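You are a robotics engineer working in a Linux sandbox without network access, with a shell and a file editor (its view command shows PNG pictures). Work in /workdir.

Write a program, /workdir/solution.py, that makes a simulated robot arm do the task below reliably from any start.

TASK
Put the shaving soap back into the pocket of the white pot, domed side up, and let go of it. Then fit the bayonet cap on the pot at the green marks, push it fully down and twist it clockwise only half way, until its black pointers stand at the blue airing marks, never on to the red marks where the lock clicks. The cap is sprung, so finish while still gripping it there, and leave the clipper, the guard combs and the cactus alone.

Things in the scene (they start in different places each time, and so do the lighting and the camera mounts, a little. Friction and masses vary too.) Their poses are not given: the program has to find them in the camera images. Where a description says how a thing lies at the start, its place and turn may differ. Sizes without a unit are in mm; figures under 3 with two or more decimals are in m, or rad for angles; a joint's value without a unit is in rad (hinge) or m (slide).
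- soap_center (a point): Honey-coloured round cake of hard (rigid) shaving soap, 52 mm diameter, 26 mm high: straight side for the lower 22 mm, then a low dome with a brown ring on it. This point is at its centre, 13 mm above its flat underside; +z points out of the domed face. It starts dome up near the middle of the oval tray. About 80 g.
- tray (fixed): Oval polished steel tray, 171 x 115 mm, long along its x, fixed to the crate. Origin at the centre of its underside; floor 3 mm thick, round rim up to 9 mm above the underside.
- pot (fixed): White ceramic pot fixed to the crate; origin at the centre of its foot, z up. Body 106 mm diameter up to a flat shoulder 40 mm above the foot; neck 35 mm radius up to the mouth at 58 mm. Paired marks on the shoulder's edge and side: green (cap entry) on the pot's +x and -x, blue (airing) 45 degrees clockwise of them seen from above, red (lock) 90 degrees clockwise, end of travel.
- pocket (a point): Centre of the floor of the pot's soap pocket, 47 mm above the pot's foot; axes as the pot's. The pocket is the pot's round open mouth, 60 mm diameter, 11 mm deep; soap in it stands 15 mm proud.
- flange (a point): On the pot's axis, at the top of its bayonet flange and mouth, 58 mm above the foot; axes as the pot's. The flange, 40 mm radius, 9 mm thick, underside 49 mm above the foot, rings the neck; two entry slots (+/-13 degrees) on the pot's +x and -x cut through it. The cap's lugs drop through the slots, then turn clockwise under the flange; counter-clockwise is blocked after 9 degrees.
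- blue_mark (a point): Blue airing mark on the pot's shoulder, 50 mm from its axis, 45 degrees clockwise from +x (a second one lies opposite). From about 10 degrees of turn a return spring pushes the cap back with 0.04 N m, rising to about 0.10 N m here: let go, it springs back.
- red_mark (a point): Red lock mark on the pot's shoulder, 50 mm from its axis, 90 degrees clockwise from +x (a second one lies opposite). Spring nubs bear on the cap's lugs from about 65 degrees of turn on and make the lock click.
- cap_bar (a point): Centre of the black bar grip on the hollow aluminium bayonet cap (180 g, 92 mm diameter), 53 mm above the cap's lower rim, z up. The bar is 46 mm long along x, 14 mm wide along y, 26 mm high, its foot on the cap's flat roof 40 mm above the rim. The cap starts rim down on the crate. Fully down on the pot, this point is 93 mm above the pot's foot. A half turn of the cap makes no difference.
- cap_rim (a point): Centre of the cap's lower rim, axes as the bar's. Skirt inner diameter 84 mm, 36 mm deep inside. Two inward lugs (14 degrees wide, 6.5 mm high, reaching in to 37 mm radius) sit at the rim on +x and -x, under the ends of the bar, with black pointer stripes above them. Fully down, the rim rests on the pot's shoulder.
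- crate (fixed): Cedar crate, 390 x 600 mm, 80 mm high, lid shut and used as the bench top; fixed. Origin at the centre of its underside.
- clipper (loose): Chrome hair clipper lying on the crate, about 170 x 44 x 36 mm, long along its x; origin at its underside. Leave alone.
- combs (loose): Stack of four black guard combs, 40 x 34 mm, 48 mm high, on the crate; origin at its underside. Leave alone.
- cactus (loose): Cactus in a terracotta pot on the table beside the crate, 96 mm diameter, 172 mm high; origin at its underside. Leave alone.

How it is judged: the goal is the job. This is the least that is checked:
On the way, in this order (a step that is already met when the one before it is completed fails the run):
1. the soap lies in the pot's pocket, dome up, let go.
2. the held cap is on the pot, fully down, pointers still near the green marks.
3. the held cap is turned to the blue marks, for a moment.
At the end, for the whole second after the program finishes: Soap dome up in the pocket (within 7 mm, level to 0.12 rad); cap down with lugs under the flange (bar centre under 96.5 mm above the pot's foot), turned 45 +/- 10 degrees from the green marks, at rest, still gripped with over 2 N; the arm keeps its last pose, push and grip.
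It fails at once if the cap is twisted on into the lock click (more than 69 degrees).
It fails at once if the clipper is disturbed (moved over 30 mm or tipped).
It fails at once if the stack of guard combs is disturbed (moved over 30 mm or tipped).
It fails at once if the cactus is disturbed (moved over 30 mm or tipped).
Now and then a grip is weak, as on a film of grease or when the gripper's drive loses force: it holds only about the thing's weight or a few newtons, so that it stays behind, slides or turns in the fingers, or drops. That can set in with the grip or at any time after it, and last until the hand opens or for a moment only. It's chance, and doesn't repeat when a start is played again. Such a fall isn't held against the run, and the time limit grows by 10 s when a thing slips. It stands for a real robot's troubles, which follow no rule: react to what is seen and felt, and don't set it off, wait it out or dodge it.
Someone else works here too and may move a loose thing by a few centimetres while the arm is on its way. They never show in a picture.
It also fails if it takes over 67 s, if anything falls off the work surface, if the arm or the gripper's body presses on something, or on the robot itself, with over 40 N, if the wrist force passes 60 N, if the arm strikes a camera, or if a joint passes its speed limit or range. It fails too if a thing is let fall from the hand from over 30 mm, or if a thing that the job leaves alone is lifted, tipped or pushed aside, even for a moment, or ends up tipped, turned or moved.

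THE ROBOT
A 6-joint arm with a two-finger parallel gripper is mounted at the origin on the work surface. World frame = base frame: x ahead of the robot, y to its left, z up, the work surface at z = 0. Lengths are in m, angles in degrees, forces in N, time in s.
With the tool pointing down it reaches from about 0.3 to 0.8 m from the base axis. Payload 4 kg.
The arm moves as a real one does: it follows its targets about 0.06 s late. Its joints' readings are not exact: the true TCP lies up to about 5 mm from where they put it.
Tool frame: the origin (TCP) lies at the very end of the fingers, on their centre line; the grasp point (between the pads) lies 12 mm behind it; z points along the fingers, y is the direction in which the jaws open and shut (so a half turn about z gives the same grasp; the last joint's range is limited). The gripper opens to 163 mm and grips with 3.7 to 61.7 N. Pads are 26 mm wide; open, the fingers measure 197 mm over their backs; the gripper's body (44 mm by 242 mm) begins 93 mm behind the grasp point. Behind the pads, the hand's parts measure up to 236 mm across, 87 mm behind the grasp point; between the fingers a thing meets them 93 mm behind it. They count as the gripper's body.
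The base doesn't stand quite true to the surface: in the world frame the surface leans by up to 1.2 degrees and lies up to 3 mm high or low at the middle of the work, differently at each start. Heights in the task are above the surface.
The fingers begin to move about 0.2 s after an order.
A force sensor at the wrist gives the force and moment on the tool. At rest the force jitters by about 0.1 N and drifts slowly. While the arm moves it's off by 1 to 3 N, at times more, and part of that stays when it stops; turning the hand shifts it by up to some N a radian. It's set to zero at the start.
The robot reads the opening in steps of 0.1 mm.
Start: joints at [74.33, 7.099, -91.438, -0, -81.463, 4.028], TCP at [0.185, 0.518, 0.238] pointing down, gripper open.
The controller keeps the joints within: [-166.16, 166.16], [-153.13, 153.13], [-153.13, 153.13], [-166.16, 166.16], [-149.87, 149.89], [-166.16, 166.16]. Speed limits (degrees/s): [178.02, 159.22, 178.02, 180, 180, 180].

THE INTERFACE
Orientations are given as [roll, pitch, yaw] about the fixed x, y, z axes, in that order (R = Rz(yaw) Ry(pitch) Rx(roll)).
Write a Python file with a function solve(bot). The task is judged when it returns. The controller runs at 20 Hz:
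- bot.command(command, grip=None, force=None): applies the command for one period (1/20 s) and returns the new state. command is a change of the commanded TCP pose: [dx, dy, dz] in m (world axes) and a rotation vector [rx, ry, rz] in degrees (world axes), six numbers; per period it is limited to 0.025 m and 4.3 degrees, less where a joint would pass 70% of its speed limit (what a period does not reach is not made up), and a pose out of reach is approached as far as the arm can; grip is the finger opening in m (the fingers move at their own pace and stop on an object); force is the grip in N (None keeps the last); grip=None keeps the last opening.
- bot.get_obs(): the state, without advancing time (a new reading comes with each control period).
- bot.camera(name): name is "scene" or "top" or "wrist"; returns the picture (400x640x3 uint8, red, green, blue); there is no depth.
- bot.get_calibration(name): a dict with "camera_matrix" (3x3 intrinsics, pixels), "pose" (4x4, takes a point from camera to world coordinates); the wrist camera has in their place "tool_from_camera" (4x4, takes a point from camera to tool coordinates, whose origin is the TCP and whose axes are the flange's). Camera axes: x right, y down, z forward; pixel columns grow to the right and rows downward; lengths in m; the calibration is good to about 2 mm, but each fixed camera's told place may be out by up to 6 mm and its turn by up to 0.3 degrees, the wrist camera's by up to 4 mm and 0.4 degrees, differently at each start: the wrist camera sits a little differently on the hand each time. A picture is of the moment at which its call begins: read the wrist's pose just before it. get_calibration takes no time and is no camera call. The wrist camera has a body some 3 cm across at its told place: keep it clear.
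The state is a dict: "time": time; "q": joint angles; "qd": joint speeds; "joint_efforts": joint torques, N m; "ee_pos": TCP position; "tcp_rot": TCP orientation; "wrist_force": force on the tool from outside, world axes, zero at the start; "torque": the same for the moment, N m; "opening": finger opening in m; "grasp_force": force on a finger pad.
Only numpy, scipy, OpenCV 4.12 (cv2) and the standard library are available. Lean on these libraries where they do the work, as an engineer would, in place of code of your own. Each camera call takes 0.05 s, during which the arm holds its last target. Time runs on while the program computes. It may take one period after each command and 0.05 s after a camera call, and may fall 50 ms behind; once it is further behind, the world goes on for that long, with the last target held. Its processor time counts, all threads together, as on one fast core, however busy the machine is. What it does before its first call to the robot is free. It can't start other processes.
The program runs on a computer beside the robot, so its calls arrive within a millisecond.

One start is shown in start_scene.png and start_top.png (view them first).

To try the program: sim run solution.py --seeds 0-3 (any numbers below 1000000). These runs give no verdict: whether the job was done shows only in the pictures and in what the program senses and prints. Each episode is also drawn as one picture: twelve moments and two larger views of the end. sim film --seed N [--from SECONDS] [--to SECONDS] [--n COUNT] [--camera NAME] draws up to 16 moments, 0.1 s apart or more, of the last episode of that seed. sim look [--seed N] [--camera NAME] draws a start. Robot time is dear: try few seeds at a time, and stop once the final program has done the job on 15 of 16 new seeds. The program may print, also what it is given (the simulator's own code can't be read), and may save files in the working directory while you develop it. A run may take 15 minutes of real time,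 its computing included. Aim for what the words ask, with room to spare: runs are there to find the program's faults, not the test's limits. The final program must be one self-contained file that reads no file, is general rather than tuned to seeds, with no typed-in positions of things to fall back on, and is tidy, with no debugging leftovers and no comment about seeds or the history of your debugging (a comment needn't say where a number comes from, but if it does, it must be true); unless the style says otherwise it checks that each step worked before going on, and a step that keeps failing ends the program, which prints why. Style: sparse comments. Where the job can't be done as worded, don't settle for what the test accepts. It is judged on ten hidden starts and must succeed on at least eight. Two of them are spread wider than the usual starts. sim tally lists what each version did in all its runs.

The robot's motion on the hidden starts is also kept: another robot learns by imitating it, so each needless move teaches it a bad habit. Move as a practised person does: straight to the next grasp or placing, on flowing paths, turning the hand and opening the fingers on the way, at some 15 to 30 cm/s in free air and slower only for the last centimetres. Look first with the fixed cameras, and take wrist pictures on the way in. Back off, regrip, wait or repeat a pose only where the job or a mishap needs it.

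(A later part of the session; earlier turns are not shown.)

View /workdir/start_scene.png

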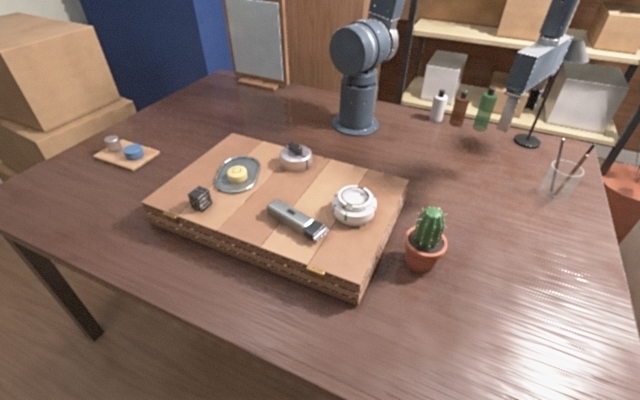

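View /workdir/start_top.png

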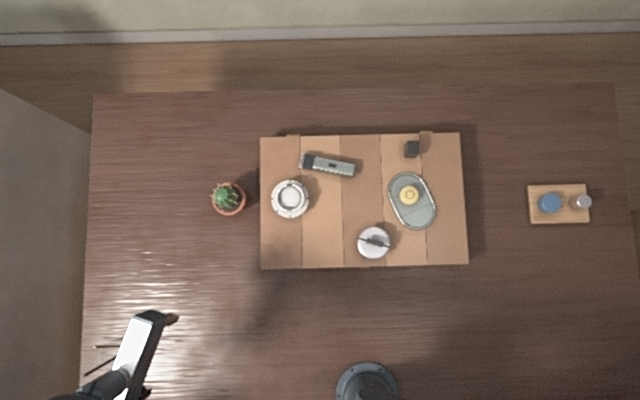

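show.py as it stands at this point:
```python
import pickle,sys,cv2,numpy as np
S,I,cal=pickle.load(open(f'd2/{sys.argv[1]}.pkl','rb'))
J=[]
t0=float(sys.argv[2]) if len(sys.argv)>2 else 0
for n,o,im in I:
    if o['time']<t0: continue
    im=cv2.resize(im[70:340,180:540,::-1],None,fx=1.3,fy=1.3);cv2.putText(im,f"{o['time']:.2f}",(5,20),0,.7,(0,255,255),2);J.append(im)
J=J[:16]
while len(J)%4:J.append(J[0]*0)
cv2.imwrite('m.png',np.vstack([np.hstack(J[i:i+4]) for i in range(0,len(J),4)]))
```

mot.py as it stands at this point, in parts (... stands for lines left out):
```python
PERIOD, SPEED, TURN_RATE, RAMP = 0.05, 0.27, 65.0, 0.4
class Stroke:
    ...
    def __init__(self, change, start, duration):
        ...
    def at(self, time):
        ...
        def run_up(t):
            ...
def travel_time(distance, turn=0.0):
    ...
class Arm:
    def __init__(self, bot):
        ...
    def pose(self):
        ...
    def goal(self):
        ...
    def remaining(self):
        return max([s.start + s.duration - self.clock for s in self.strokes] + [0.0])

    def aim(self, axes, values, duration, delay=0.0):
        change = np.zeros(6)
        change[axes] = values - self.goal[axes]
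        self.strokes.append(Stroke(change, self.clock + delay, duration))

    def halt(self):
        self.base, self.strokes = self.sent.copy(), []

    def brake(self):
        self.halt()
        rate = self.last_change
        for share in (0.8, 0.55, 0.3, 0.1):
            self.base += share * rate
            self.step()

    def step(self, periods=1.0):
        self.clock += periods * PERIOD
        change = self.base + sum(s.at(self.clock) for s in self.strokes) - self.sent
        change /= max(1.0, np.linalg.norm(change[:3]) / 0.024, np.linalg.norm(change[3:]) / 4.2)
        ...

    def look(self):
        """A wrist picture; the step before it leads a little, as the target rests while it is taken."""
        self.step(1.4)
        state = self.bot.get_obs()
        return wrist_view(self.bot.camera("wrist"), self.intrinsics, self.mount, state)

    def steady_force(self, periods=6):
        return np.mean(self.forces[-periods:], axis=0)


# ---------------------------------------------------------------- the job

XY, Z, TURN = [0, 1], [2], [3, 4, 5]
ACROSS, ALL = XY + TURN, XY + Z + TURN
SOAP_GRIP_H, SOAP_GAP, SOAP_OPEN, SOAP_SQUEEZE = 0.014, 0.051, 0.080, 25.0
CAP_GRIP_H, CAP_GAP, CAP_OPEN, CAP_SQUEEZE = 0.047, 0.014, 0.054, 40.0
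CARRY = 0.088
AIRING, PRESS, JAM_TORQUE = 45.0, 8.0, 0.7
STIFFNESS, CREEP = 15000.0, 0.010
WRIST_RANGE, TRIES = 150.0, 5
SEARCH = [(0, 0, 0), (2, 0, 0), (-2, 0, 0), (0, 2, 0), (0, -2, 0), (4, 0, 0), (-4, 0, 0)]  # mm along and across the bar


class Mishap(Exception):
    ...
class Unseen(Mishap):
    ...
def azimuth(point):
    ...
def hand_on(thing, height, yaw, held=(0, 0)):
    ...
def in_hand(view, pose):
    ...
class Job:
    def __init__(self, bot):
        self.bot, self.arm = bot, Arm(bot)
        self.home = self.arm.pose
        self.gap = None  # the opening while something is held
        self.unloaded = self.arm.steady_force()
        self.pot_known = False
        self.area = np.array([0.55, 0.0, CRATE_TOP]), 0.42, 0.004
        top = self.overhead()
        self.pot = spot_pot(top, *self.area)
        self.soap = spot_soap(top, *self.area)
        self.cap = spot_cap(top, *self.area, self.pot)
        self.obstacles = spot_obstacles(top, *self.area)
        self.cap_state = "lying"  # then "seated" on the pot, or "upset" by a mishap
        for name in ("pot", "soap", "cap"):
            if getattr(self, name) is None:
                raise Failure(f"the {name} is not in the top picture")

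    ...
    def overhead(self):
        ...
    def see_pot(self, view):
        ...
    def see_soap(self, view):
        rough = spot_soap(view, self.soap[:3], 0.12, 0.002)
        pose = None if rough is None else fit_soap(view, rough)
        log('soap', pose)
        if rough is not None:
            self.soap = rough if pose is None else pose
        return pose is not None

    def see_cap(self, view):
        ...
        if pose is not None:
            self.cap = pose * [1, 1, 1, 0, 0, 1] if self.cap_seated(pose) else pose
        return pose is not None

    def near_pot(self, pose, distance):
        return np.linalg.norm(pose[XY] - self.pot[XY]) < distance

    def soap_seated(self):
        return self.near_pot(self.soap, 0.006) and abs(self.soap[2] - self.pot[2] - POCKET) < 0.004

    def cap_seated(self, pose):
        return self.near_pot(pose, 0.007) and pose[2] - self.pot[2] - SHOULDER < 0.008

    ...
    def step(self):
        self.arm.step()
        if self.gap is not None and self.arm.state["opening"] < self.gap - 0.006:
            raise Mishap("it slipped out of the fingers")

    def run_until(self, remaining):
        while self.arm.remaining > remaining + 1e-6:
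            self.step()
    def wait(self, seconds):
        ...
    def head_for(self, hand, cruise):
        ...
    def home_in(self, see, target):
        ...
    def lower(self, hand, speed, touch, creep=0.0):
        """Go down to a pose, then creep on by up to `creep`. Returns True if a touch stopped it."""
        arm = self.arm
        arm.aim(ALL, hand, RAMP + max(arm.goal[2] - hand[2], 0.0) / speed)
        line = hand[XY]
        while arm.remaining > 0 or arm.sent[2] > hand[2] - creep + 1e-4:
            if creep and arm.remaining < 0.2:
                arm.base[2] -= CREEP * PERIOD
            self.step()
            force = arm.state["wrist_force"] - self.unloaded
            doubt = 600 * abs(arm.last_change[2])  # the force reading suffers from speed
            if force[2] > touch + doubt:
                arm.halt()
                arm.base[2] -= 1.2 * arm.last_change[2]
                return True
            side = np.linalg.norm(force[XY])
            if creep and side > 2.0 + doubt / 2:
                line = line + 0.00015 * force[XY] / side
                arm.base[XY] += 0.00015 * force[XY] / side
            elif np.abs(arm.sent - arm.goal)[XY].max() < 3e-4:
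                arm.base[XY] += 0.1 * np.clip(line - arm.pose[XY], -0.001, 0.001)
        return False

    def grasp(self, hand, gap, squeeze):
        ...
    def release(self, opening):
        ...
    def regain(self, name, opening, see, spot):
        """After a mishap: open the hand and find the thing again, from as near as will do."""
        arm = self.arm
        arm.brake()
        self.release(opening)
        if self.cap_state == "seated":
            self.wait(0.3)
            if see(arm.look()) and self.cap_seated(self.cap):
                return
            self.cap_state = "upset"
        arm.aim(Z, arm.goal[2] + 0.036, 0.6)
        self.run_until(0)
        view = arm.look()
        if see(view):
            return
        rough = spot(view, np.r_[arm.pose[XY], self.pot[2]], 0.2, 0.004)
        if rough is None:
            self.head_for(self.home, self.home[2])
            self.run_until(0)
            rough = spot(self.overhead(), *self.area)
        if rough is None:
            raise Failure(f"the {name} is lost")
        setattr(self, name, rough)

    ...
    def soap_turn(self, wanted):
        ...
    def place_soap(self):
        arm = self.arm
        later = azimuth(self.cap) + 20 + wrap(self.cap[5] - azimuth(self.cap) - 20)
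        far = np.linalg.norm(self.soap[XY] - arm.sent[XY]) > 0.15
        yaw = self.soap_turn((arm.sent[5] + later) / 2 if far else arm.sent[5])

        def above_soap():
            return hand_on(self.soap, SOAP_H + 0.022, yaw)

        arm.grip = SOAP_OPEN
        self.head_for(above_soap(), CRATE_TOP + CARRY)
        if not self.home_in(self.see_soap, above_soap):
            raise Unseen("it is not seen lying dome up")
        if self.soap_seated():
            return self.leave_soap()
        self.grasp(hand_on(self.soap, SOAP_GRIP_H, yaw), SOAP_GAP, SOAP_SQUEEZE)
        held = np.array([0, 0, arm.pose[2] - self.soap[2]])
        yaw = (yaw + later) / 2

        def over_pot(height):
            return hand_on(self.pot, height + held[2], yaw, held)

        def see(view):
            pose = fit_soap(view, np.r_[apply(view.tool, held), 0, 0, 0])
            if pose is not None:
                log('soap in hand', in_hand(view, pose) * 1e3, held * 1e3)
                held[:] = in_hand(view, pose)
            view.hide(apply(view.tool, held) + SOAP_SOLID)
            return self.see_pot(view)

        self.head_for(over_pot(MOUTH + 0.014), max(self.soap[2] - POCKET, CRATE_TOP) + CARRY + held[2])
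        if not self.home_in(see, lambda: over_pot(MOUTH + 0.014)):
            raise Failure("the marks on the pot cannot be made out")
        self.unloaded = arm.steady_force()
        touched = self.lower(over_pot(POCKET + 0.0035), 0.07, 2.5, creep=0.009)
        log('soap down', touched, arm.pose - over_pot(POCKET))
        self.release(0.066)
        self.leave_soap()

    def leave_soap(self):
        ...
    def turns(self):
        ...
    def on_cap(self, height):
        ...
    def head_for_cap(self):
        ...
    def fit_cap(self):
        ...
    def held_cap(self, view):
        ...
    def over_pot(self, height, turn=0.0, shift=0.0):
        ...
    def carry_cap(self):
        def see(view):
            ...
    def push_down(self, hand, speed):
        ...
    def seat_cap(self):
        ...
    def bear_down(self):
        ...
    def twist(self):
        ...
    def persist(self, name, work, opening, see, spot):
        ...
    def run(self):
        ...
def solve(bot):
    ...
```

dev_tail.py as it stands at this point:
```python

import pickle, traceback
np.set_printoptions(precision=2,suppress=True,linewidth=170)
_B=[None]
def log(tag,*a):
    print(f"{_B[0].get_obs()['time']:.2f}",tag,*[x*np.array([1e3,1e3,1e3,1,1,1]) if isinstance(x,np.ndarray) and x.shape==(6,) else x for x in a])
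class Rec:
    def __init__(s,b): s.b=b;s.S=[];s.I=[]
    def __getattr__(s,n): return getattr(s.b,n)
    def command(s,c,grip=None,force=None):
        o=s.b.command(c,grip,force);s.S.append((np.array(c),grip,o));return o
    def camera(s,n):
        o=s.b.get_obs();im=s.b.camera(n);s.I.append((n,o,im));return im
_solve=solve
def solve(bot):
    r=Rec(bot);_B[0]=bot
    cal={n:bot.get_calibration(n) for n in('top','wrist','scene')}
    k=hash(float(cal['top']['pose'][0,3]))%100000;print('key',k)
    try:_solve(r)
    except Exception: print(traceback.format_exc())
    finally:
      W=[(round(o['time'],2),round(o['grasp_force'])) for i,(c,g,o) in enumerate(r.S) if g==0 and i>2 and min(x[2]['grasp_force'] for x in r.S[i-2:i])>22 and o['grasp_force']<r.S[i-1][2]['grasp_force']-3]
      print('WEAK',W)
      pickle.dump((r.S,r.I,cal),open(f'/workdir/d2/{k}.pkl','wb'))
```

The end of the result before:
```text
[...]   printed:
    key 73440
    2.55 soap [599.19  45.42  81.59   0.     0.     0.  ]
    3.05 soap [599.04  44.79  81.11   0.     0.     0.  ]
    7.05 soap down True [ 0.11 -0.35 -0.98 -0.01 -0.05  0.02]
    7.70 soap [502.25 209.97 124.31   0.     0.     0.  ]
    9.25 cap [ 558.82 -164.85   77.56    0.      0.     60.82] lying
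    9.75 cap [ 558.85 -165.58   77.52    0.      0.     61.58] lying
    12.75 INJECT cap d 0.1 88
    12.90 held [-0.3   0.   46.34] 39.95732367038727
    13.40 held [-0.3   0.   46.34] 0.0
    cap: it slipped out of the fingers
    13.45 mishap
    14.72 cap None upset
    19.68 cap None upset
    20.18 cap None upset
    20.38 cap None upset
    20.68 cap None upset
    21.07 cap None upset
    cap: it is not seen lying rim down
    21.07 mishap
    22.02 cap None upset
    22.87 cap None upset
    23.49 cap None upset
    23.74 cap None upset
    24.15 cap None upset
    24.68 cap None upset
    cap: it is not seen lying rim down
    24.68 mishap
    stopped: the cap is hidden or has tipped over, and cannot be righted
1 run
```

```bash
cd /workdir; python3 show.py 73440 12.8; cp d2/73440.pkl keep_askew.pkl; sim film --seed 31 --from 12.9 --to 14.4 --n 8 --camera scene;  cp pics/$(ls -t pics | head -1) f.png
```

View /workdir/m.png

```text
picture: /workdir/pics/part_2_31.png
```

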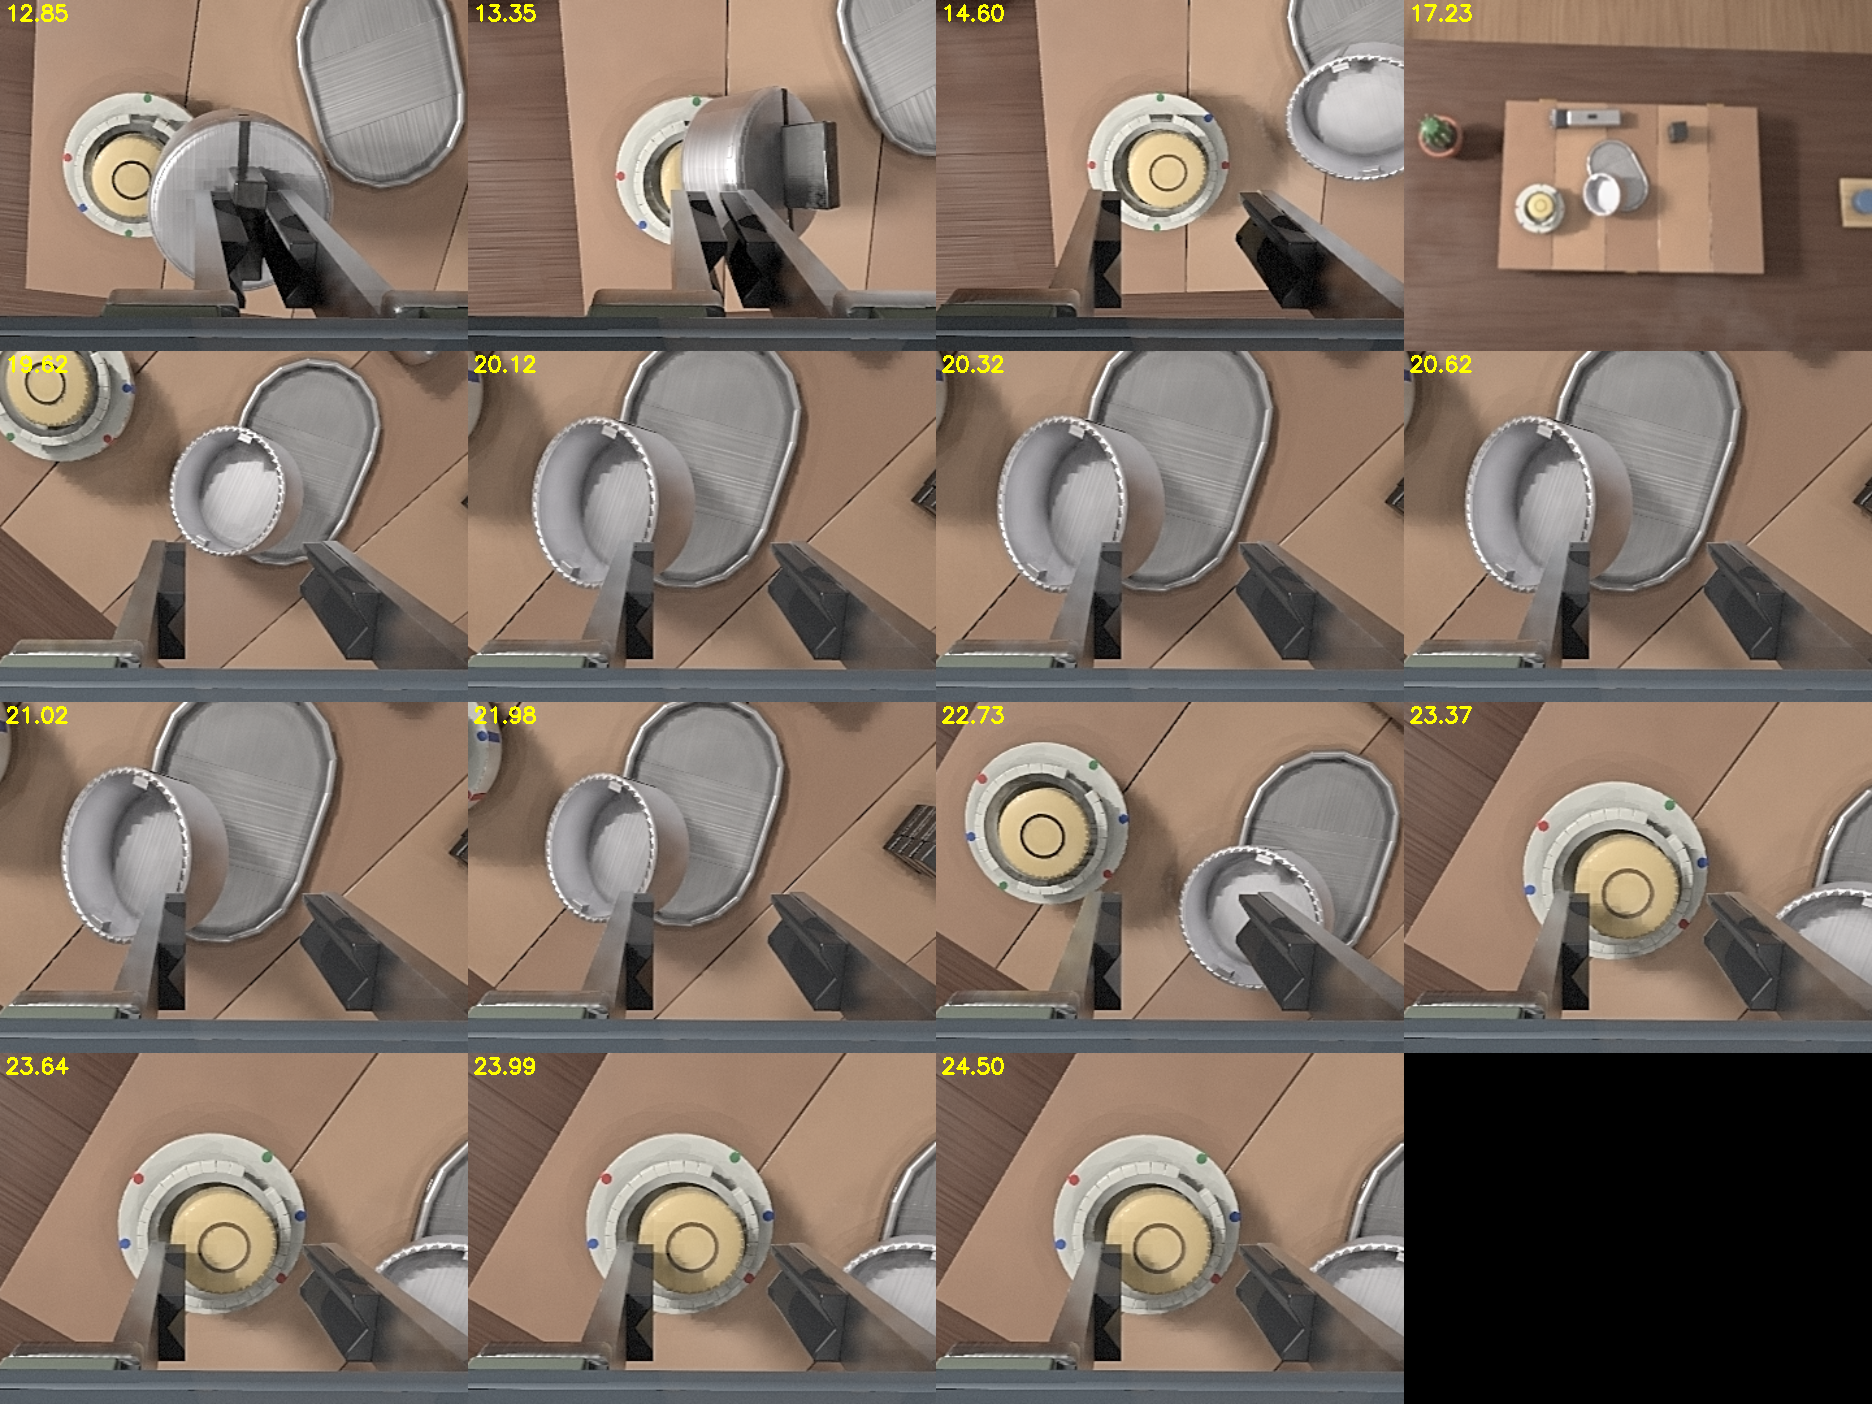

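```bash
cd /workdir; python3 - <<'E'
m=open('mot.py').read()
m=m.replace('''            raise Mishap("it slipped out of the fingers")
''','''            raise Mishap("it slipped out of the fingers")
        if self.gap is None and np.linalg.norm(self.arm.state["wrist_force"] - self.unloaded) > BUMP:
            self.arm.halt()
            raise Mishap("the hand bumped into something")
''')
m=m.replace("AIRING, PRESS, JAM_TORQUE = 45.0, 8.0, 0.7","AIRING, PRESS, JAM_TORQUE, BUMP = 45.0, 8.0, 0.7, 25.0")
m=m.replace('''    def halt(self):
        self.base, self.strokes = self.sent.copy(), []

    def brake(self):
        self.halt()
        rate = self.last_change
''','''    def halt(self):
        """Drop the planned path. Returns the last period's change."""
        rate = self.last_change
        self.base, self.strokes, self.last_change = self.sent.copy(), [], np.zeros(6)
        return rate

    def brake(self):
        rate = self.halt()
''').replace('''                arm.halt()
                arm.base[2] -= 1.2 * arm.last_change[2]
''','''                overrun = 1.2 * arm.halt()[2]
                arm.base[2] -= overrun
''')
m=m.replace("self.soap = rough if pose is None else pose","self.soap = self.at_worst(rough) if pose is None else pose").replace("setattr(self, name, rough)","setattr(self, name, self.at_worst(rough))")
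m=m.replace('''    def soap_seated(''','''    def at_worst(self, rough):
        """A thing whose height is not known yet may be lying on top of the pot."""
        return np.r_[rough[XY], self.pot[2] + MOUTH, rough[TURN]] if self.near_pot(rough, 0.07) else rough

    def soap_seated(''')
m=m.replace("        self.pot_known = False\n","        self.pot_known = False\n        self.take = self.fit = None  # the hand's turns for taking and for fitting the cap\n        self.held = None  # the cap's rim centre in the hand's frame\n",1)
m=m.replace("def steady_force(self, periods=6)","def steady_force(self, periods=6)")
open('mot.py','w').write(m)
E
cat > build.py <<'E'
import re
s=open('vis.py').read()+open('mot.py').read()
s="".join(l for l in s.splitlines(True) if not re.match(r"\s*(log\(|view\.(dbg|count|dots|most) =|refine_mount\.v =)",l))
s=s.replace("        touched = self.lower(over_pot(POCKET","        self.lower(over_pot(POCKET")
open('solution.py','w').write(s)
E
python3 build.py; python3 -m pyflakes solution.py 2>&1 | head; awk 'length>120{print FILENAME": "FNR}' solution.py; cat vis.py mot.py dev_tail.py > dev.py; sim run dev.py --seeds 32 | grep -E "key|done|peaks" | tee o.txt
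python3 - <<'E'
import pickle,numpy as np,cv2,re
k=re.search(r'key (\d+)',open('o.txt').read())[1]
S,I,cal=pickle.load(open(f'd2/{k}.pkl','rb'))
t=np.array([o['time'] for c,g,o in S]);P=np.array([o['ee_pos'] for c,g,o in S]);y=np.unwrap([o['tcp_rot'][2] for c,g,o in S],period=360)
v=np.linalg.norm(np.diff(P,axis=0),axis=1)/np.diff(t)
im=np.full((500,1800,3),255,np.uint8)
def pl(t,a,c):cv2.polylines(im,[np.c_[t*100,480-a].astype(np.int32)],False,c,1,cv2.LINE_AA)
for g in(0,.1,.2,.3):pl(np.array([0,18]),np.array([g,g])*1200,(200,200,200))
pl(t[1:],v*1200,(0,0,255));pl(t,P[:,2]*1800,(255,0,0));pl(t,y*1.2+200,(0,150,0));pl(t,np.array([o['opening'] for c,g,o in S])*1500,(0,0,0))
cv2.imwrite('m.png',im)
E
```

View /workdir/m.png

```bash
cd /workdir; sed -n '/- motion$/,$p' solution.py
```

```text
solution.py: 283
solution.py: 512
  peaks (forces smoothed over 0.04 s; joint_speed as a share of its limit): {'wrist_N': 11.54, 'joint_speed': 0.53}
    key 53184
    done: the cap is held 46 degrees from the green marks
```

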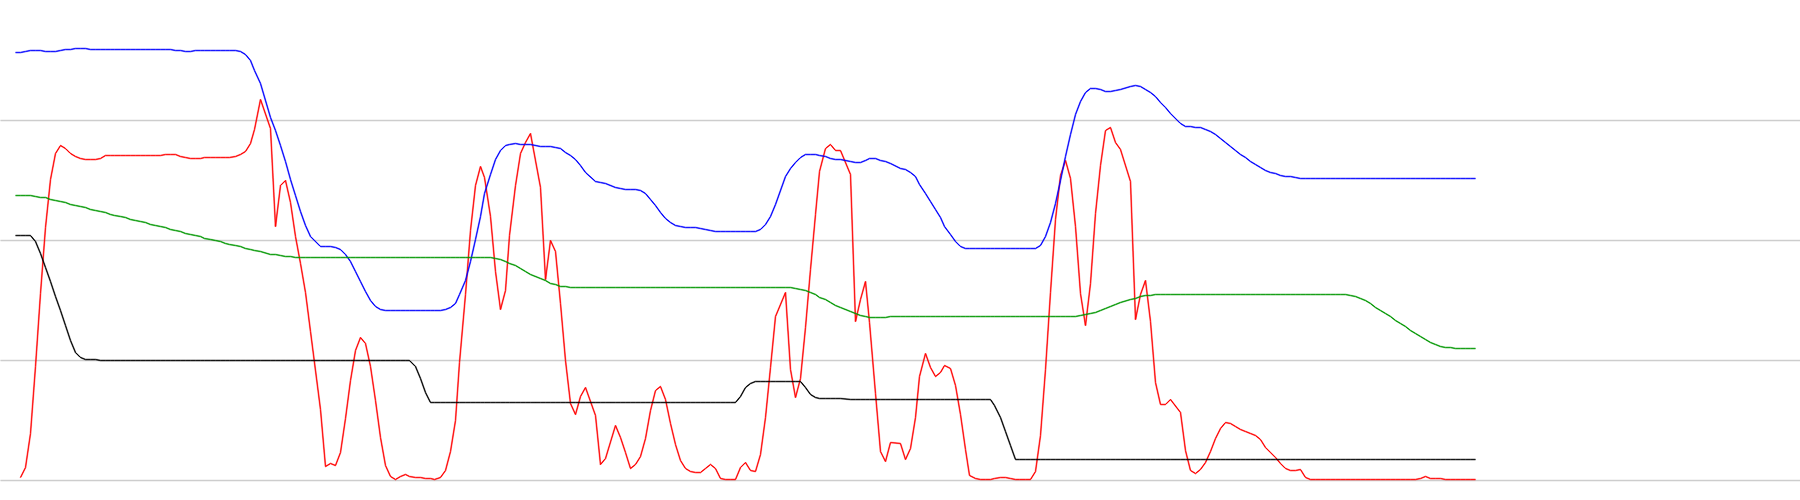

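```text
# ---------------------------------------------------------------- motion

PERIOD, SPEED, TURN_RATE, RAMP = 0.05, 0.27, 65.0, 0.4


class Stroke:
    """A change of pose with a smooth start and stop. Strokes that overlap add up to one flowing path."""

    def __init__(self, change, start, duration):
        self.change, self.start, self.duration = change, start, duration

    def at(self, time):
        ease = min(RAMP, self.duration / 2)

        def run_up(t):
            u = min(max(t, 0.0), ease)
            return u / 2 - ease * np.sin(np.pi * u / ease) / (2 * np.pi) + max(t - ease, 0.0)

        t = min(time - self.start, self.duration)
        return self.change * (run_up(t) - run_up(t - self.duration + ease)) / (self.duration - ease)


def travel_time(distance, turn=0.0):
    return max(distance / SPEED + RAMP * min(1.0, 0.5 + distance / 0.04), abs(turn) / TURN_RATE + RAMP / 2)


class Arm:
    def __init__(self, bot):
        self.bot, self.state = bot, bot.get_obs()
        self.sent = self.pose
        self.base, self.strokes, self.clock = self.sent.copy(), [], 0.0
        self.last_change = np.zeros(6)
        self.grip = self.squeeze = None
        self.forces = [self.state["wrist_force"]]
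        calibration = bot.get_calibration("wrist")
        self.intrinsics = calibration["camera_matrix"]
        self.mount = refine_mount(bot.camera("wrist"), self.intrinsics, calibration["tool_from_camera"],
                                  self.state["opening"])

    @property
    def pose(self):
        roll, pitch, yaw = self.state["tcp_rot"]
        azimuth = np.degrees(np.arctan2(self.state["ee_pos"][1], self.state["ee_pos"][0]))
        return np.r_[self.state["ee_pos"], roll % 360, pitch, azimuth + wrap(yaw - azimuth, 360)]

    @property
    def goal(self):
        return self.base + sum(s.change for s in self.strokes)

    @property
    def remaining(self):
        return max([s.start + s.duration - self.clock for s in self.strokes] + [0.0])

    def aim(self, axes, values, duration, delay=0.0):
        change = np.zeros(6)
        change[axes] = values - self.goal[axes]
        self.strokes.append(Stroke(change, self.clock + delay, duration))

    def halt(self):
        """Drop the planned path. Returns the last period's change."""
        rate = self.last_change
        self.base, self.strokes, self.last_change = self.sent.copy(), [], np.zeros(6)
        return rate

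    def brake(self):
        rate = self.halt()
        for share in (0.8, 0.55, 0.3, 0.1):
            self.base += share * rate
            self.step()

    def step(self, periods=1.0):
        self.clock += periods * PERIOD
        change = self.base + sum(s.at(self.clock) for s in self.strokes) - self.sent
        change /= max(1.0, np.linalg.norm(change[:3]) / 0.024, np.linalg.norm(change[3:]) / 4.2)
        turn = Rotation.from_matrix(matrix(self.sent + change)[:3, :3] @ matrix(self.sent)[:3, :3].T)
        self.state = self.bot.command(np.r_[change[:3], turn.as_rotvec(degrees=True)], self.grip, self.squeeze)
        self.sent, self.last_change = self.sent + change, change
        self.forces.append(self.state["wrist_force"])
        done = [s for s in self.strokes if s.start + s.duration <= self.clock]
        self.base = self.base + sum(s.change for s in done)
        self.strokes = [s for s in self.strokes if s not in done]

    def look(self):
        """A wrist picture; the step before it leads a little, as the target rests while it is taken."""
        self.step(1.4)
        state = self.bot.get_obs()
        return wrist_view(self.bot.camera("wrist"), self.intrinsics, self.mount, state)

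    def steady_force(self, periods=6):
        return np.mean(self.forces[-periods:], axis=0)


# ---------------------------------------------------------------- the job

XY, Z, TURN = [0, 1], [2], [3, 4, 5]
ACROSS, ALL = XY + TURN, XY + Z + TURN
SOAP_GRIP_H, SOAP_GAP, SOAP_OPEN, SOAP_SQUEEZE = 0.014, 0.051, 0.080, 25.0
CAP_GRIP_H, CAP_GAP, CAP_OPEN, CAP_SQUEEZE = 0.047, 0.014, 0.054, 40.0
CARRY = 0.088
AIRING, PRESS, JAM_TORQUE, BUMP = 45.0, 8.0, 0.7, 25.0
STIFFNESS, CREEP = 15000.0, 0.010
WRIST_RANGE, TRIES = 150.0, 5
SEARCH = [(0, 0, 0), (2, 0, 0), (-2, 0, 0), (0, 2, 0), (0, -2, 0), (4, 0, 0), (-4, 0, 0)]  # mm along and across the bar


class Mishap(Exception):
    """A step went wrong in a way that a new grasp can mend."""


class Unseen(Mishap):
    """The thing was not found the right way up."""


def azimuth(point):
    return np.degrees(np.arctan2(point[1], point[0]))


def hand_on(thing, height, yaw, held=(0, 0)):
    """The hand's pose on a thing's axis, leaning as it does; `held` is the load's offset in the hand."""
    pose = pose_of(matrix(thing) @ matrix([0, 0, height, 180, 0, yaw - thing[5]]) @ matrix([-held[0], -held[1], 0, 0, 0, 0]))
    return np.r_[pose[:3], pose[3] % 360, pose[4], yaw + wrap(pose[5] - yaw, 360)]


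def in_hand(view, pose):
    return apply(np.linalg.inv(view.tool), pose[:3])


class Job:
    def __init__(self, bot):
        self.bot, self.arm = bot, Arm(bot)
        self.home = self.arm.pose
        self.gap = None  # the opening while something is held
        self.unloaded = self.arm.steady_force()
        self.pot_known = False
        self.take = self.fit = None  # the hand's turns for taking and for fitting the cap
        self.held = None  # the cap's rim centre in the hand's frame
        self.area = np.array([0.55, 0.0, CRATE_TOP]), 0.42, 0.004
        top = self.overhead()
        self.pot = spot_pot(top, *self.area)
        self.soap = spot_soap(top, *self.area)
        self.cap = spot_cap(top, *self.area, self.pot)
        self.obstacles = spot_obstacles(top, *self.area)
        self.cap_state = "lying"  # then "seated" on the pot, or "upset" by a mishap
        for name in ("pot", "soap", "cap"):
            if getattr(self, name) is None:
                raise Failure(f"the {name} is not in the top picture")

    # ---- seeing

    def overhead(self):
        calibration = self.bot.get_calibration("top")
        return View(self.bot.camera("top"), calibration["camera_matrix"], calibration["pose"])

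    def see_pot(self, view):
        if self.pot_known:
            pose, dots = fit_pot(view, self.pot, [0.002, 0.002, 0.001, 0, 0, 0.4])
            good = dots >= 1
        else:
            pose, dots = fit_pot(view, spot_marks(view, self.pot), [0.01, 0.01, 0.01, 0, 0, 10])
            moved = np.linalg.norm(pose[:3] - self.pot[:3])
            good = dots >= 3 or dots == 2 and moved < 0.02
            self.pot_known = dots >= 3 or good and moved < 0.002 and abs(wrap(pose[5] - self.pot[5])) < 1.5
        if good:
            self.pot = pose
        return self.pot_known

    def see_soap(self, view):
        rough = spot_soap(view, self.soap[:3], 0.12, 0.002)
        pose = None if rough is None else fit_soap(view, rough)
        if rough is not None:
            self.soap = self.at_worst(rough) if pose is None else pose
        return pose is not None

    def see_cap(self, view):
        if self.cap_state == "upset":
            pose = fit_upset_cap(view, self.cap, self.pot)
        elif self.cap_state == "seated":
            pose = fit_cap(view, turn_cap(view, self.pot[:3] + [0, 0, SHOULDER]))[0]
        else:
            rough = spot_cap(view, self.cap[:3], 0.12, 0.0025, self.pot)
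            pose = None if rough is None else fit_cap(view, rough)[0]
        if pose is not None:
            self.cap = pose * [1, 1, 1, 0, 0, 1] if self.cap_seated(pose) else pose
        return pose is not None

    def near_pot(self, pose, distance):
        return np.linalg.norm(pose[XY] - self.pot[XY]) < distance

    def at_worst(self, rough):
        """A thing whose height is not known yet may be lying on top of the pot."""
        return np.r_[rough[XY], self.pot[2] + MOUTH, rough[TURN]] if self.near_pot(rough, 0.07) else rough

    def soap_seated(self):
        return self.near_pot(self.soap, 0.006) and abs(self.soap[2] - self.pot[2] - POCKET) < 0.004

    def cap_seated(self, pose):
        return self.near_pot(pose, 0.007) and pose[2] - self.pot[2] - SHOULDER < 0.008

    # ---- moving

    def step(self):
        self.arm.step()
        if self.gap is not None and self.arm.state["opening"] < self.gap - 0.006:
            raise Mishap("it slipped out of the fingers")
        if self.gap is None and np.linalg.norm(self.arm.state["wrist_force"] - self.unloaded) > BUMP:
            self.arm.halt()
            raise Mishap("the hand bumped into something")

    def run_until(self, remaining):
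        while self.arm.remaining > remaining + 1e-6:
            self.step()

    def wait(self, seconds):
        for _ in range(round(seconds / PERIOD)):
            self.step()

    def head_for(self, hand, cruise):
        """Start an arch: up to the cruising height, across, and down to the given pose."""
        arm = self.arm
        here = arm.goal
        distance = np.linalg.norm(hand[XY] - here[XY])
        rise = max(cruise if distance > 0.03 else 0.0, hand[2], here[2]) - here[2]
        climb = travel_time(rise) if rise > 0 else 0.0
        across = travel_time(distance, np.abs(hand - here)[TURN].max())
        drop = travel_time(here[2] + rise - hand[2]) + 0.15
        arm.aim(Z, here[2] + rise, max(climb, PERIOD))
        arm.aim(ACROSS, hand[ACROSS], across, 0.55 * climb)
        arm.aim(Z, hand[2], drop, max(0.55 * climb + across - drop + 0.25, 0.0))

    def home_in(self, see, target):
        """Take wrist pictures on the way in and bend the path, until one from close by agrees with it."""
        arm = self.arm
        for remaining in (0.7, 0.2, 0.2, 0.1, 0.0):
            self.run_until(remaining)
            seen = see(arm.look())
            off = target() - arm.goal
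            needed = travel_time(np.linalg.norm(off[:3]), np.abs(off[TURN]).max())
            arm.aim(ALL, target(), max(needed, arm.remaining - 0.1, 0.3))
            if seen and remaining < 0.5 and np.linalg.norm(off[XY]) < 0.005 and abs(off[5]) < 6:
                return True
        return False

    def lower(self, hand, speed, touch, creep=0.0):
        """Go down to a pose, then creep on by up to `creep`. Returns True if a touch stopped it."""
        arm = self.arm
        arm.aim(ALL, hand, RAMP + max(arm.goal[2] - hand[2], 0.0) / speed)
        line = hand[XY]
        while arm.remaining > 0 or arm.sent[2] > hand[2] - creep + 1e-4:
            if creep and arm.remaining < 0.2:
                arm.base[2] -= CREEP * PERIOD
            self.step()
            force = arm.state["wrist_force"] - self.unloaded
            doubt = 600 * abs(arm.last_change[2])  # the force reading suffers from speed
            if force[2] > touch + doubt:
                overrun = 1.2 * arm.halt()[2]
                arm.base[2] -= overrun
                return True
            side = np.linalg.norm(force[XY])
            if creep and side > 2.0 + doubt / 2:
                line = line + 0.00015 * force[XY] / side
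                arm.base[XY] += 0.00015 * force[XY] / side
            elif np.abs(arm.sent - arm.goal)[XY].max() < 3e-4:
                arm.base[XY] += 0.1 * np.clip(line - arm.pose[XY], -0.001, 0.001)
        return False

    def grasp(self, hand, gap, squeeze):
        arm = self.arm
        self.unloaded = arm.steady_force()
        if self.lower(hand, 0.11, 5.0):
            if arm.pose[2] > hand[2] + 0.005:
                raise Mishap("a finger landed on something")
            arm.aim(Z, arm.goal[2] + 0.003, 0.2)
        arm.grip, arm.squeeze = 0.0, squeeze
        firm = 0
        for _ in range(30):
            before = arm.state["opening"]
            arm.step()
            still = abs(before - arm.state["opening"]) < 3e-4
            firm = firm + 1 if still and arm.state["grasp_force"] > 1 else 0
            if firm and arm.state["grasp_force"] > squeeze / 2 or firm > 5 or before < gap - 0.008:
                break
        if abs(arm.state["opening"] - gap) > 0.004 or arm.state["grasp_force"] < squeeze / 2:
            raise Mishap(f"poor grasp: {arm.state['opening'] * 1000:.0f} mm, {arm.state['grasp_force']:.0f} N")
        self.gap = arm.state["opening"]

    def release(self, opening):
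        """Open the fingers, easing off first so that they do not scrape."""
        arm = self.arm
        self.gap, arm.grip = None, opening
        clear = min(arm.state["opening"] + 0.006, opening - 0.002)
        for _ in range(20):
            if arm.state["wrist_force"][2] - self.unloaded[2] > 2.5:
                arm.base[2] += 0.0007
            arm.step()
            if arm.state["opening"] > clear:
                return
        raise Failure("the fingers do not open")

    def regain(self, name, opening, see, spot):
        """After a mishap: open the hand and find the thing again, from as near as will do."""
        arm = self.arm
        arm.brake()
        self.release(opening)
        if self.cap_state == "seated":
            self.wait(0.3)
            if see(arm.look()) and self.cap_seated(self.cap):
                return
            self.cap_state = "upset"
        arm.aim(Z, arm.goal[2] + 0.036, 0.6)
        self.run_until(0)
        view = arm.look()
        if see(view):
            return
        rough = spot(view, np.r_[arm.pose[XY], self.pot[2]], 0.2, 0.004)
        if rough is None:
            self.head_for(self.home, self.home[2])
            self.run_until(0)
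            rough = spot(self.overhead(), *self.area)
        if rough is None:
            raise Failure(f"the {name} is lost")
        setattr(self, name, self.at_worst(rough))

    # ---- the soap

    def soap_turn(self, wanted):
        """The turn nearest to the wanted one at which the open fingers are clear of other things."""
        for yaw in wanted + np.array(sorted(range(-90, 90, 15), key=abs)):
            x, y, _ = np.abs(apply(np.linalg.inv(matrix(np.r_[self.soap[:3], 0, 0, yaw])), self.obstacles)).T
            if not ((x < 0.022) & (y < SOAP_OPEN / 2 + 0.024)).any() and abs(yaw - azimuth(self.soap)) < WRIST_RANGE:
                return yaw
        return wanted

    def place_soap(self):
        arm = self.arm
        later = azimuth(self.cap) + 20 + wrap(self.cap[5] - azimuth(self.cap) - 20)
        far = np.linalg.norm(self.soap[XY] - arm.sent[XY]) > 0.15
        yaw = self.soap_turn((arm.sent[5] + later) / 2 if far else arm.sent[5])

        def above_soap():
            return hand_on(self.soap, SOAP_H + 0.022, yaw)

        arm.grip = SOAP_OPEN
        self.head_for(above_soap(), CRATE_TOP + CARRY)
        if not self.home_in(self.see_soap, above_soap):
            raise Unseen("it is not seen lying dome up")
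        if self.soap_seated():
            return self.leave_soap()
        self.grasp(hand_on(self.soap, SOAP_GRIP_H, yaw), SOAP_GAP, SOAP_SQUEEZE)
        held = np.array([0, 0, arm.pose[2] - self.soap[2]])
        yaw = (yaw + later) / 2

        def over_pot(height):
            return hand_on(self.pot, height + held[2], yaw, held)

        def see(view):
            pose = fit_soap(view, np.r_[apply(view.tool, held), 0, 0, 0])
            if pose is not None:
                held[:] = in_hand(view, pose)
            view.hide(apply(view.tool, held) + SOAP_SOLID)
            return self.see_pot(view)

        self.head_for(over_pot(MOUTH + 0.014), max(self.soap[2] - POCKET, CRATE_TOP) + CARRY + held[2])
        if not self.home_in(see, lambda: over_pot(MOUTH + 0.014)):
            raise Failure("the marks on the pot cannot be made out")
        self.unloaded = arm.steady_force()
        self.lower(over_pot(POCKET + 0.0035), 0.07, 2.5, creep=0.009)
        self.release(0.066)
        self.leave_soap()

    def leave_soap(self):
        """Set off for the cap and check the soap on the way up."""
        self.soap = self.pot + [0, 0, POCKET, 0, 0, 0]
        self.head_for_cap()
        for _ in range(2):
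            self.wait(0.25)
            view = self.arm.look()
            seen = self.see_soap(view)
            view.hide(self.soap[:3] + SOAP_SOLID)
            self.see_pot(view)
            if seen and self.soap_seated():
                return
        raise Mishap("the soap is not seated in the pocket")

    # ---- the cap

    def turns(self):
        """The hand's turns for taking the cap and for fitting it, with the least turning in all."""
        options = []
        for take in wrap(self.cap[5]) + np.array([-180, 0, 180]):
            for fit in wrap(self.pot[5]) + np.array([-180, 0, 180]):
                reach = max(abs(take - azimuth(self.cap)), *(abs(fit - t - azimuth(self.pot)) for t in (0, AIRING)))
                options.append((reach > WRIST_RANGE, abs(take - self.arm.sent[5]) + abs(fit - take), take, fit))
        return min(options)[2:]

    def on_cap(self, height):
        return hand_on(self.cap, height, self.take + wrap(self.cap[5] - self.take))

    def head_for_cap(self):
        self.take, self.fit = self.turns()
        self.head_for(self.on_cap(BAR_TOP + 0.016), self.pot[2] + CARRY + 0.008)

    def fit_cap(self):
        arm = self.arm
        arm.grip = CAP_OPEN
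        if self.cap_state == "seated":
            self.take = self.fit
            self.head_for(self.on_cap(CAP_GRIP_H), 0.0)
            self.run_until(0.3)
        else:
            if arm.remaining < 0.1:
                self.head_for_cap()
            if not self.home_in(self.see_cap, lambda: self.on_cap(BAR_TOP + 0.016)):
                raise Unseen("it is not seen lying rim down")
        self.grasp(self.on_cap(CAP_GRIP_H), CAP_GAP, CAP_SQUEEZE)
        self.held = apply(np.linalg.inv(matrix(arm.pose)), self.cap[:3]) * [1, 0, 1]
        self.fit += wrap(self.pot[5] - self.fit)
        if not self.cap_seated(self.cap):
            self.carry_cap()
            self.seat_cap()
        elif not self.push_down(arm.goal, 0.02):
            raise Mishap("the cap does not bear on the pot")
        self.cap_state = "seated"
        self.twist()

    def held_cap(self, view):
        return pose_of(view.tool @ matrix(np.r_[self.held, 180, 0, 0]))

    def over_pot(self, height, turn=0.0, shift=0.0):
        return hand_on(self.pot, height + self.held[2], self.fit - turn, self.held + shift)

    def carry_cap(self):
        def see(view):
            pose = fit_cap(view, self.held_cap(view))[0]
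            depth = self.held[2] if pose is None else in_hand(view, pose)[2]
            if abs(depth - self.held[2]) < 0.0045:
                depth = self.held[2]
            along = pointer_end(view, depth - ROOF) - ROOF_R
            self.held = np.array([along if abs(along) < 0.009 else self.held[0], 0, depth])
            view.hide(apply(matrix(self.held_cap(view)), CAP_SOLID))
            return self.see_pot(view)

        self.head_for(self.over_pot(MOUTH + 0.012), self.pot[2] + CARRY + self.held[2])
        self.home_in(see, lambda: self.over_pot(MOUTH + 0.012))

    def push_down(self, hand, speed):
        """Lower the cap until it bears on something for good, not just rubs in passing."""
        arm = self.arm
        for _ in range(4):
            if not self.lower(hand, speed, 3.5, creep=0.016):
                return False
            self.wait(0.1)
            if arm.state["wrist_force"][2] - self.unloaded[2] > 3:
                return True
            hand = np.r_[arm.goal[XY], min(hand[2], arm.goal[2]), hand[TURN]]
        return True

    def seat_cap(self):
        arm = self.arm
        for n, shift in enumerate(1e-3 * np.array(SEARCH)):
            if n:
                arm.aim(Z, arm.goal[2] + 0.004, 0.3)
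                arm.aim(XY, self.over_pot(0, shift=shift)[XY], 0.3, 0.15)
                self.run_until(0)
            self.unloaded = arm.steady_force(3 if n else 6)
            touched = self.push_down(self.over_pot(SHOULDER + 0.004, shift=shift), 0.015 if n else 0.04)
            if touched and self.cap_seated(apply(matrix(arm.pose), self.held + shift)):
                self.held = self.held + shift
                return
        raise Mishap("the lugs do not drop through the slots")

    def bear_down(self):
        """One period of pressing the cap down, giving way to large side forces."""
        arm = self.arm
        force = arm.state["wrist_force"] - self.unloaded
        excess = np.r_[force[XY] - np.clip(force[XY], -5, 5), force[2] - PRESS]
        arm.base[:3] += np.clip(0.3 * excess / STIFFNESS, -0.0005, 0.0005)
        self.step()

    def twist(self):
        arm = self.arm
        for _ in range(3):
            self.bear_down()
        torque = arm.state["torque"][2]
        turn = arm.goal[5] - (self.fit - AIRING)
        goal = arm.goal + self.over_pot(0, AIRING) - self.over_pot(0, AIRING - turn)
        arm.aim(XY + [5], goal[XY + [5]], RAMP + abs(turn) / 55)
        for _ in range(round((arm.remaining + 0.2) / PERIOD)):
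            self.bear_down()
            if arm.state["opening"] > self.gap + 0.003:
                raise Mishap("the cap turns in the fingers")
            if abs(arm.state["torque"][2] - torque) > JAM_TORQUE:
                raise Mishap("the cap jams")
        view = arm.look()
        rim = self.held_cap(view)
        seen = fit_cap(view, rim)[0]
        turned = wrap(self.pot[5] - (rim if seen is None else seen)[5])
        state = self.bot.get_obs()
        if state["grasp_force"] < CAP_SQUEEZE / 2 or abs(state["opening"] - self.gap) > 0.0015:
            raise Mishap("the grip on the cap is weak")
        if abs(turned - AIRING) > 5 or not self.cap_seated(rim):
            raise Mishap(f"the cap is not down at the blue marks (turned {turned:.0f} degrees)")
        print(f"done: the cap is held {turned:.0f} degrees from the green marks")

    # ---- the whole

    def persist(self, name, work, opening, see, spot):
        unseen = 0
        for attempt in range(TRIES):
            try:
                if attempt:
                    self.regain(name, opening, see, spot)
                return work()
            except Mishap as mishap:
                print(f"{name}: {mishap}")
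                unseen = unseen + 1 if isinstance(mishap, Unseen) else 0
                if unseen == 2:
                    raise Failure(f"the {name} is hidden or has tipped over, and cannot be righted") from None
                if self.gap is not None:
                    setattr(self, name, np.r_[self.arm.pose[XY], self.pot[2], 0, 0, 0])
                if name == "cap" and self.cap_state != "seated":
                    self.cap_state = "upset"
        raise Failure(f"the {name} failed {TRIES} times")

    def run(self):
        self.persist("soap", self.place_soap, SOAP_OPEN, self.see_soap, spot_soap)
        self.persist("cap", self.fit_cap, CAP_OPEN, self.see_cap, spot_cap)


def solve(bot):
    try:
        Job(bot).run()
    except Failure as failure:
        print(f"stopped: {failure}")
```

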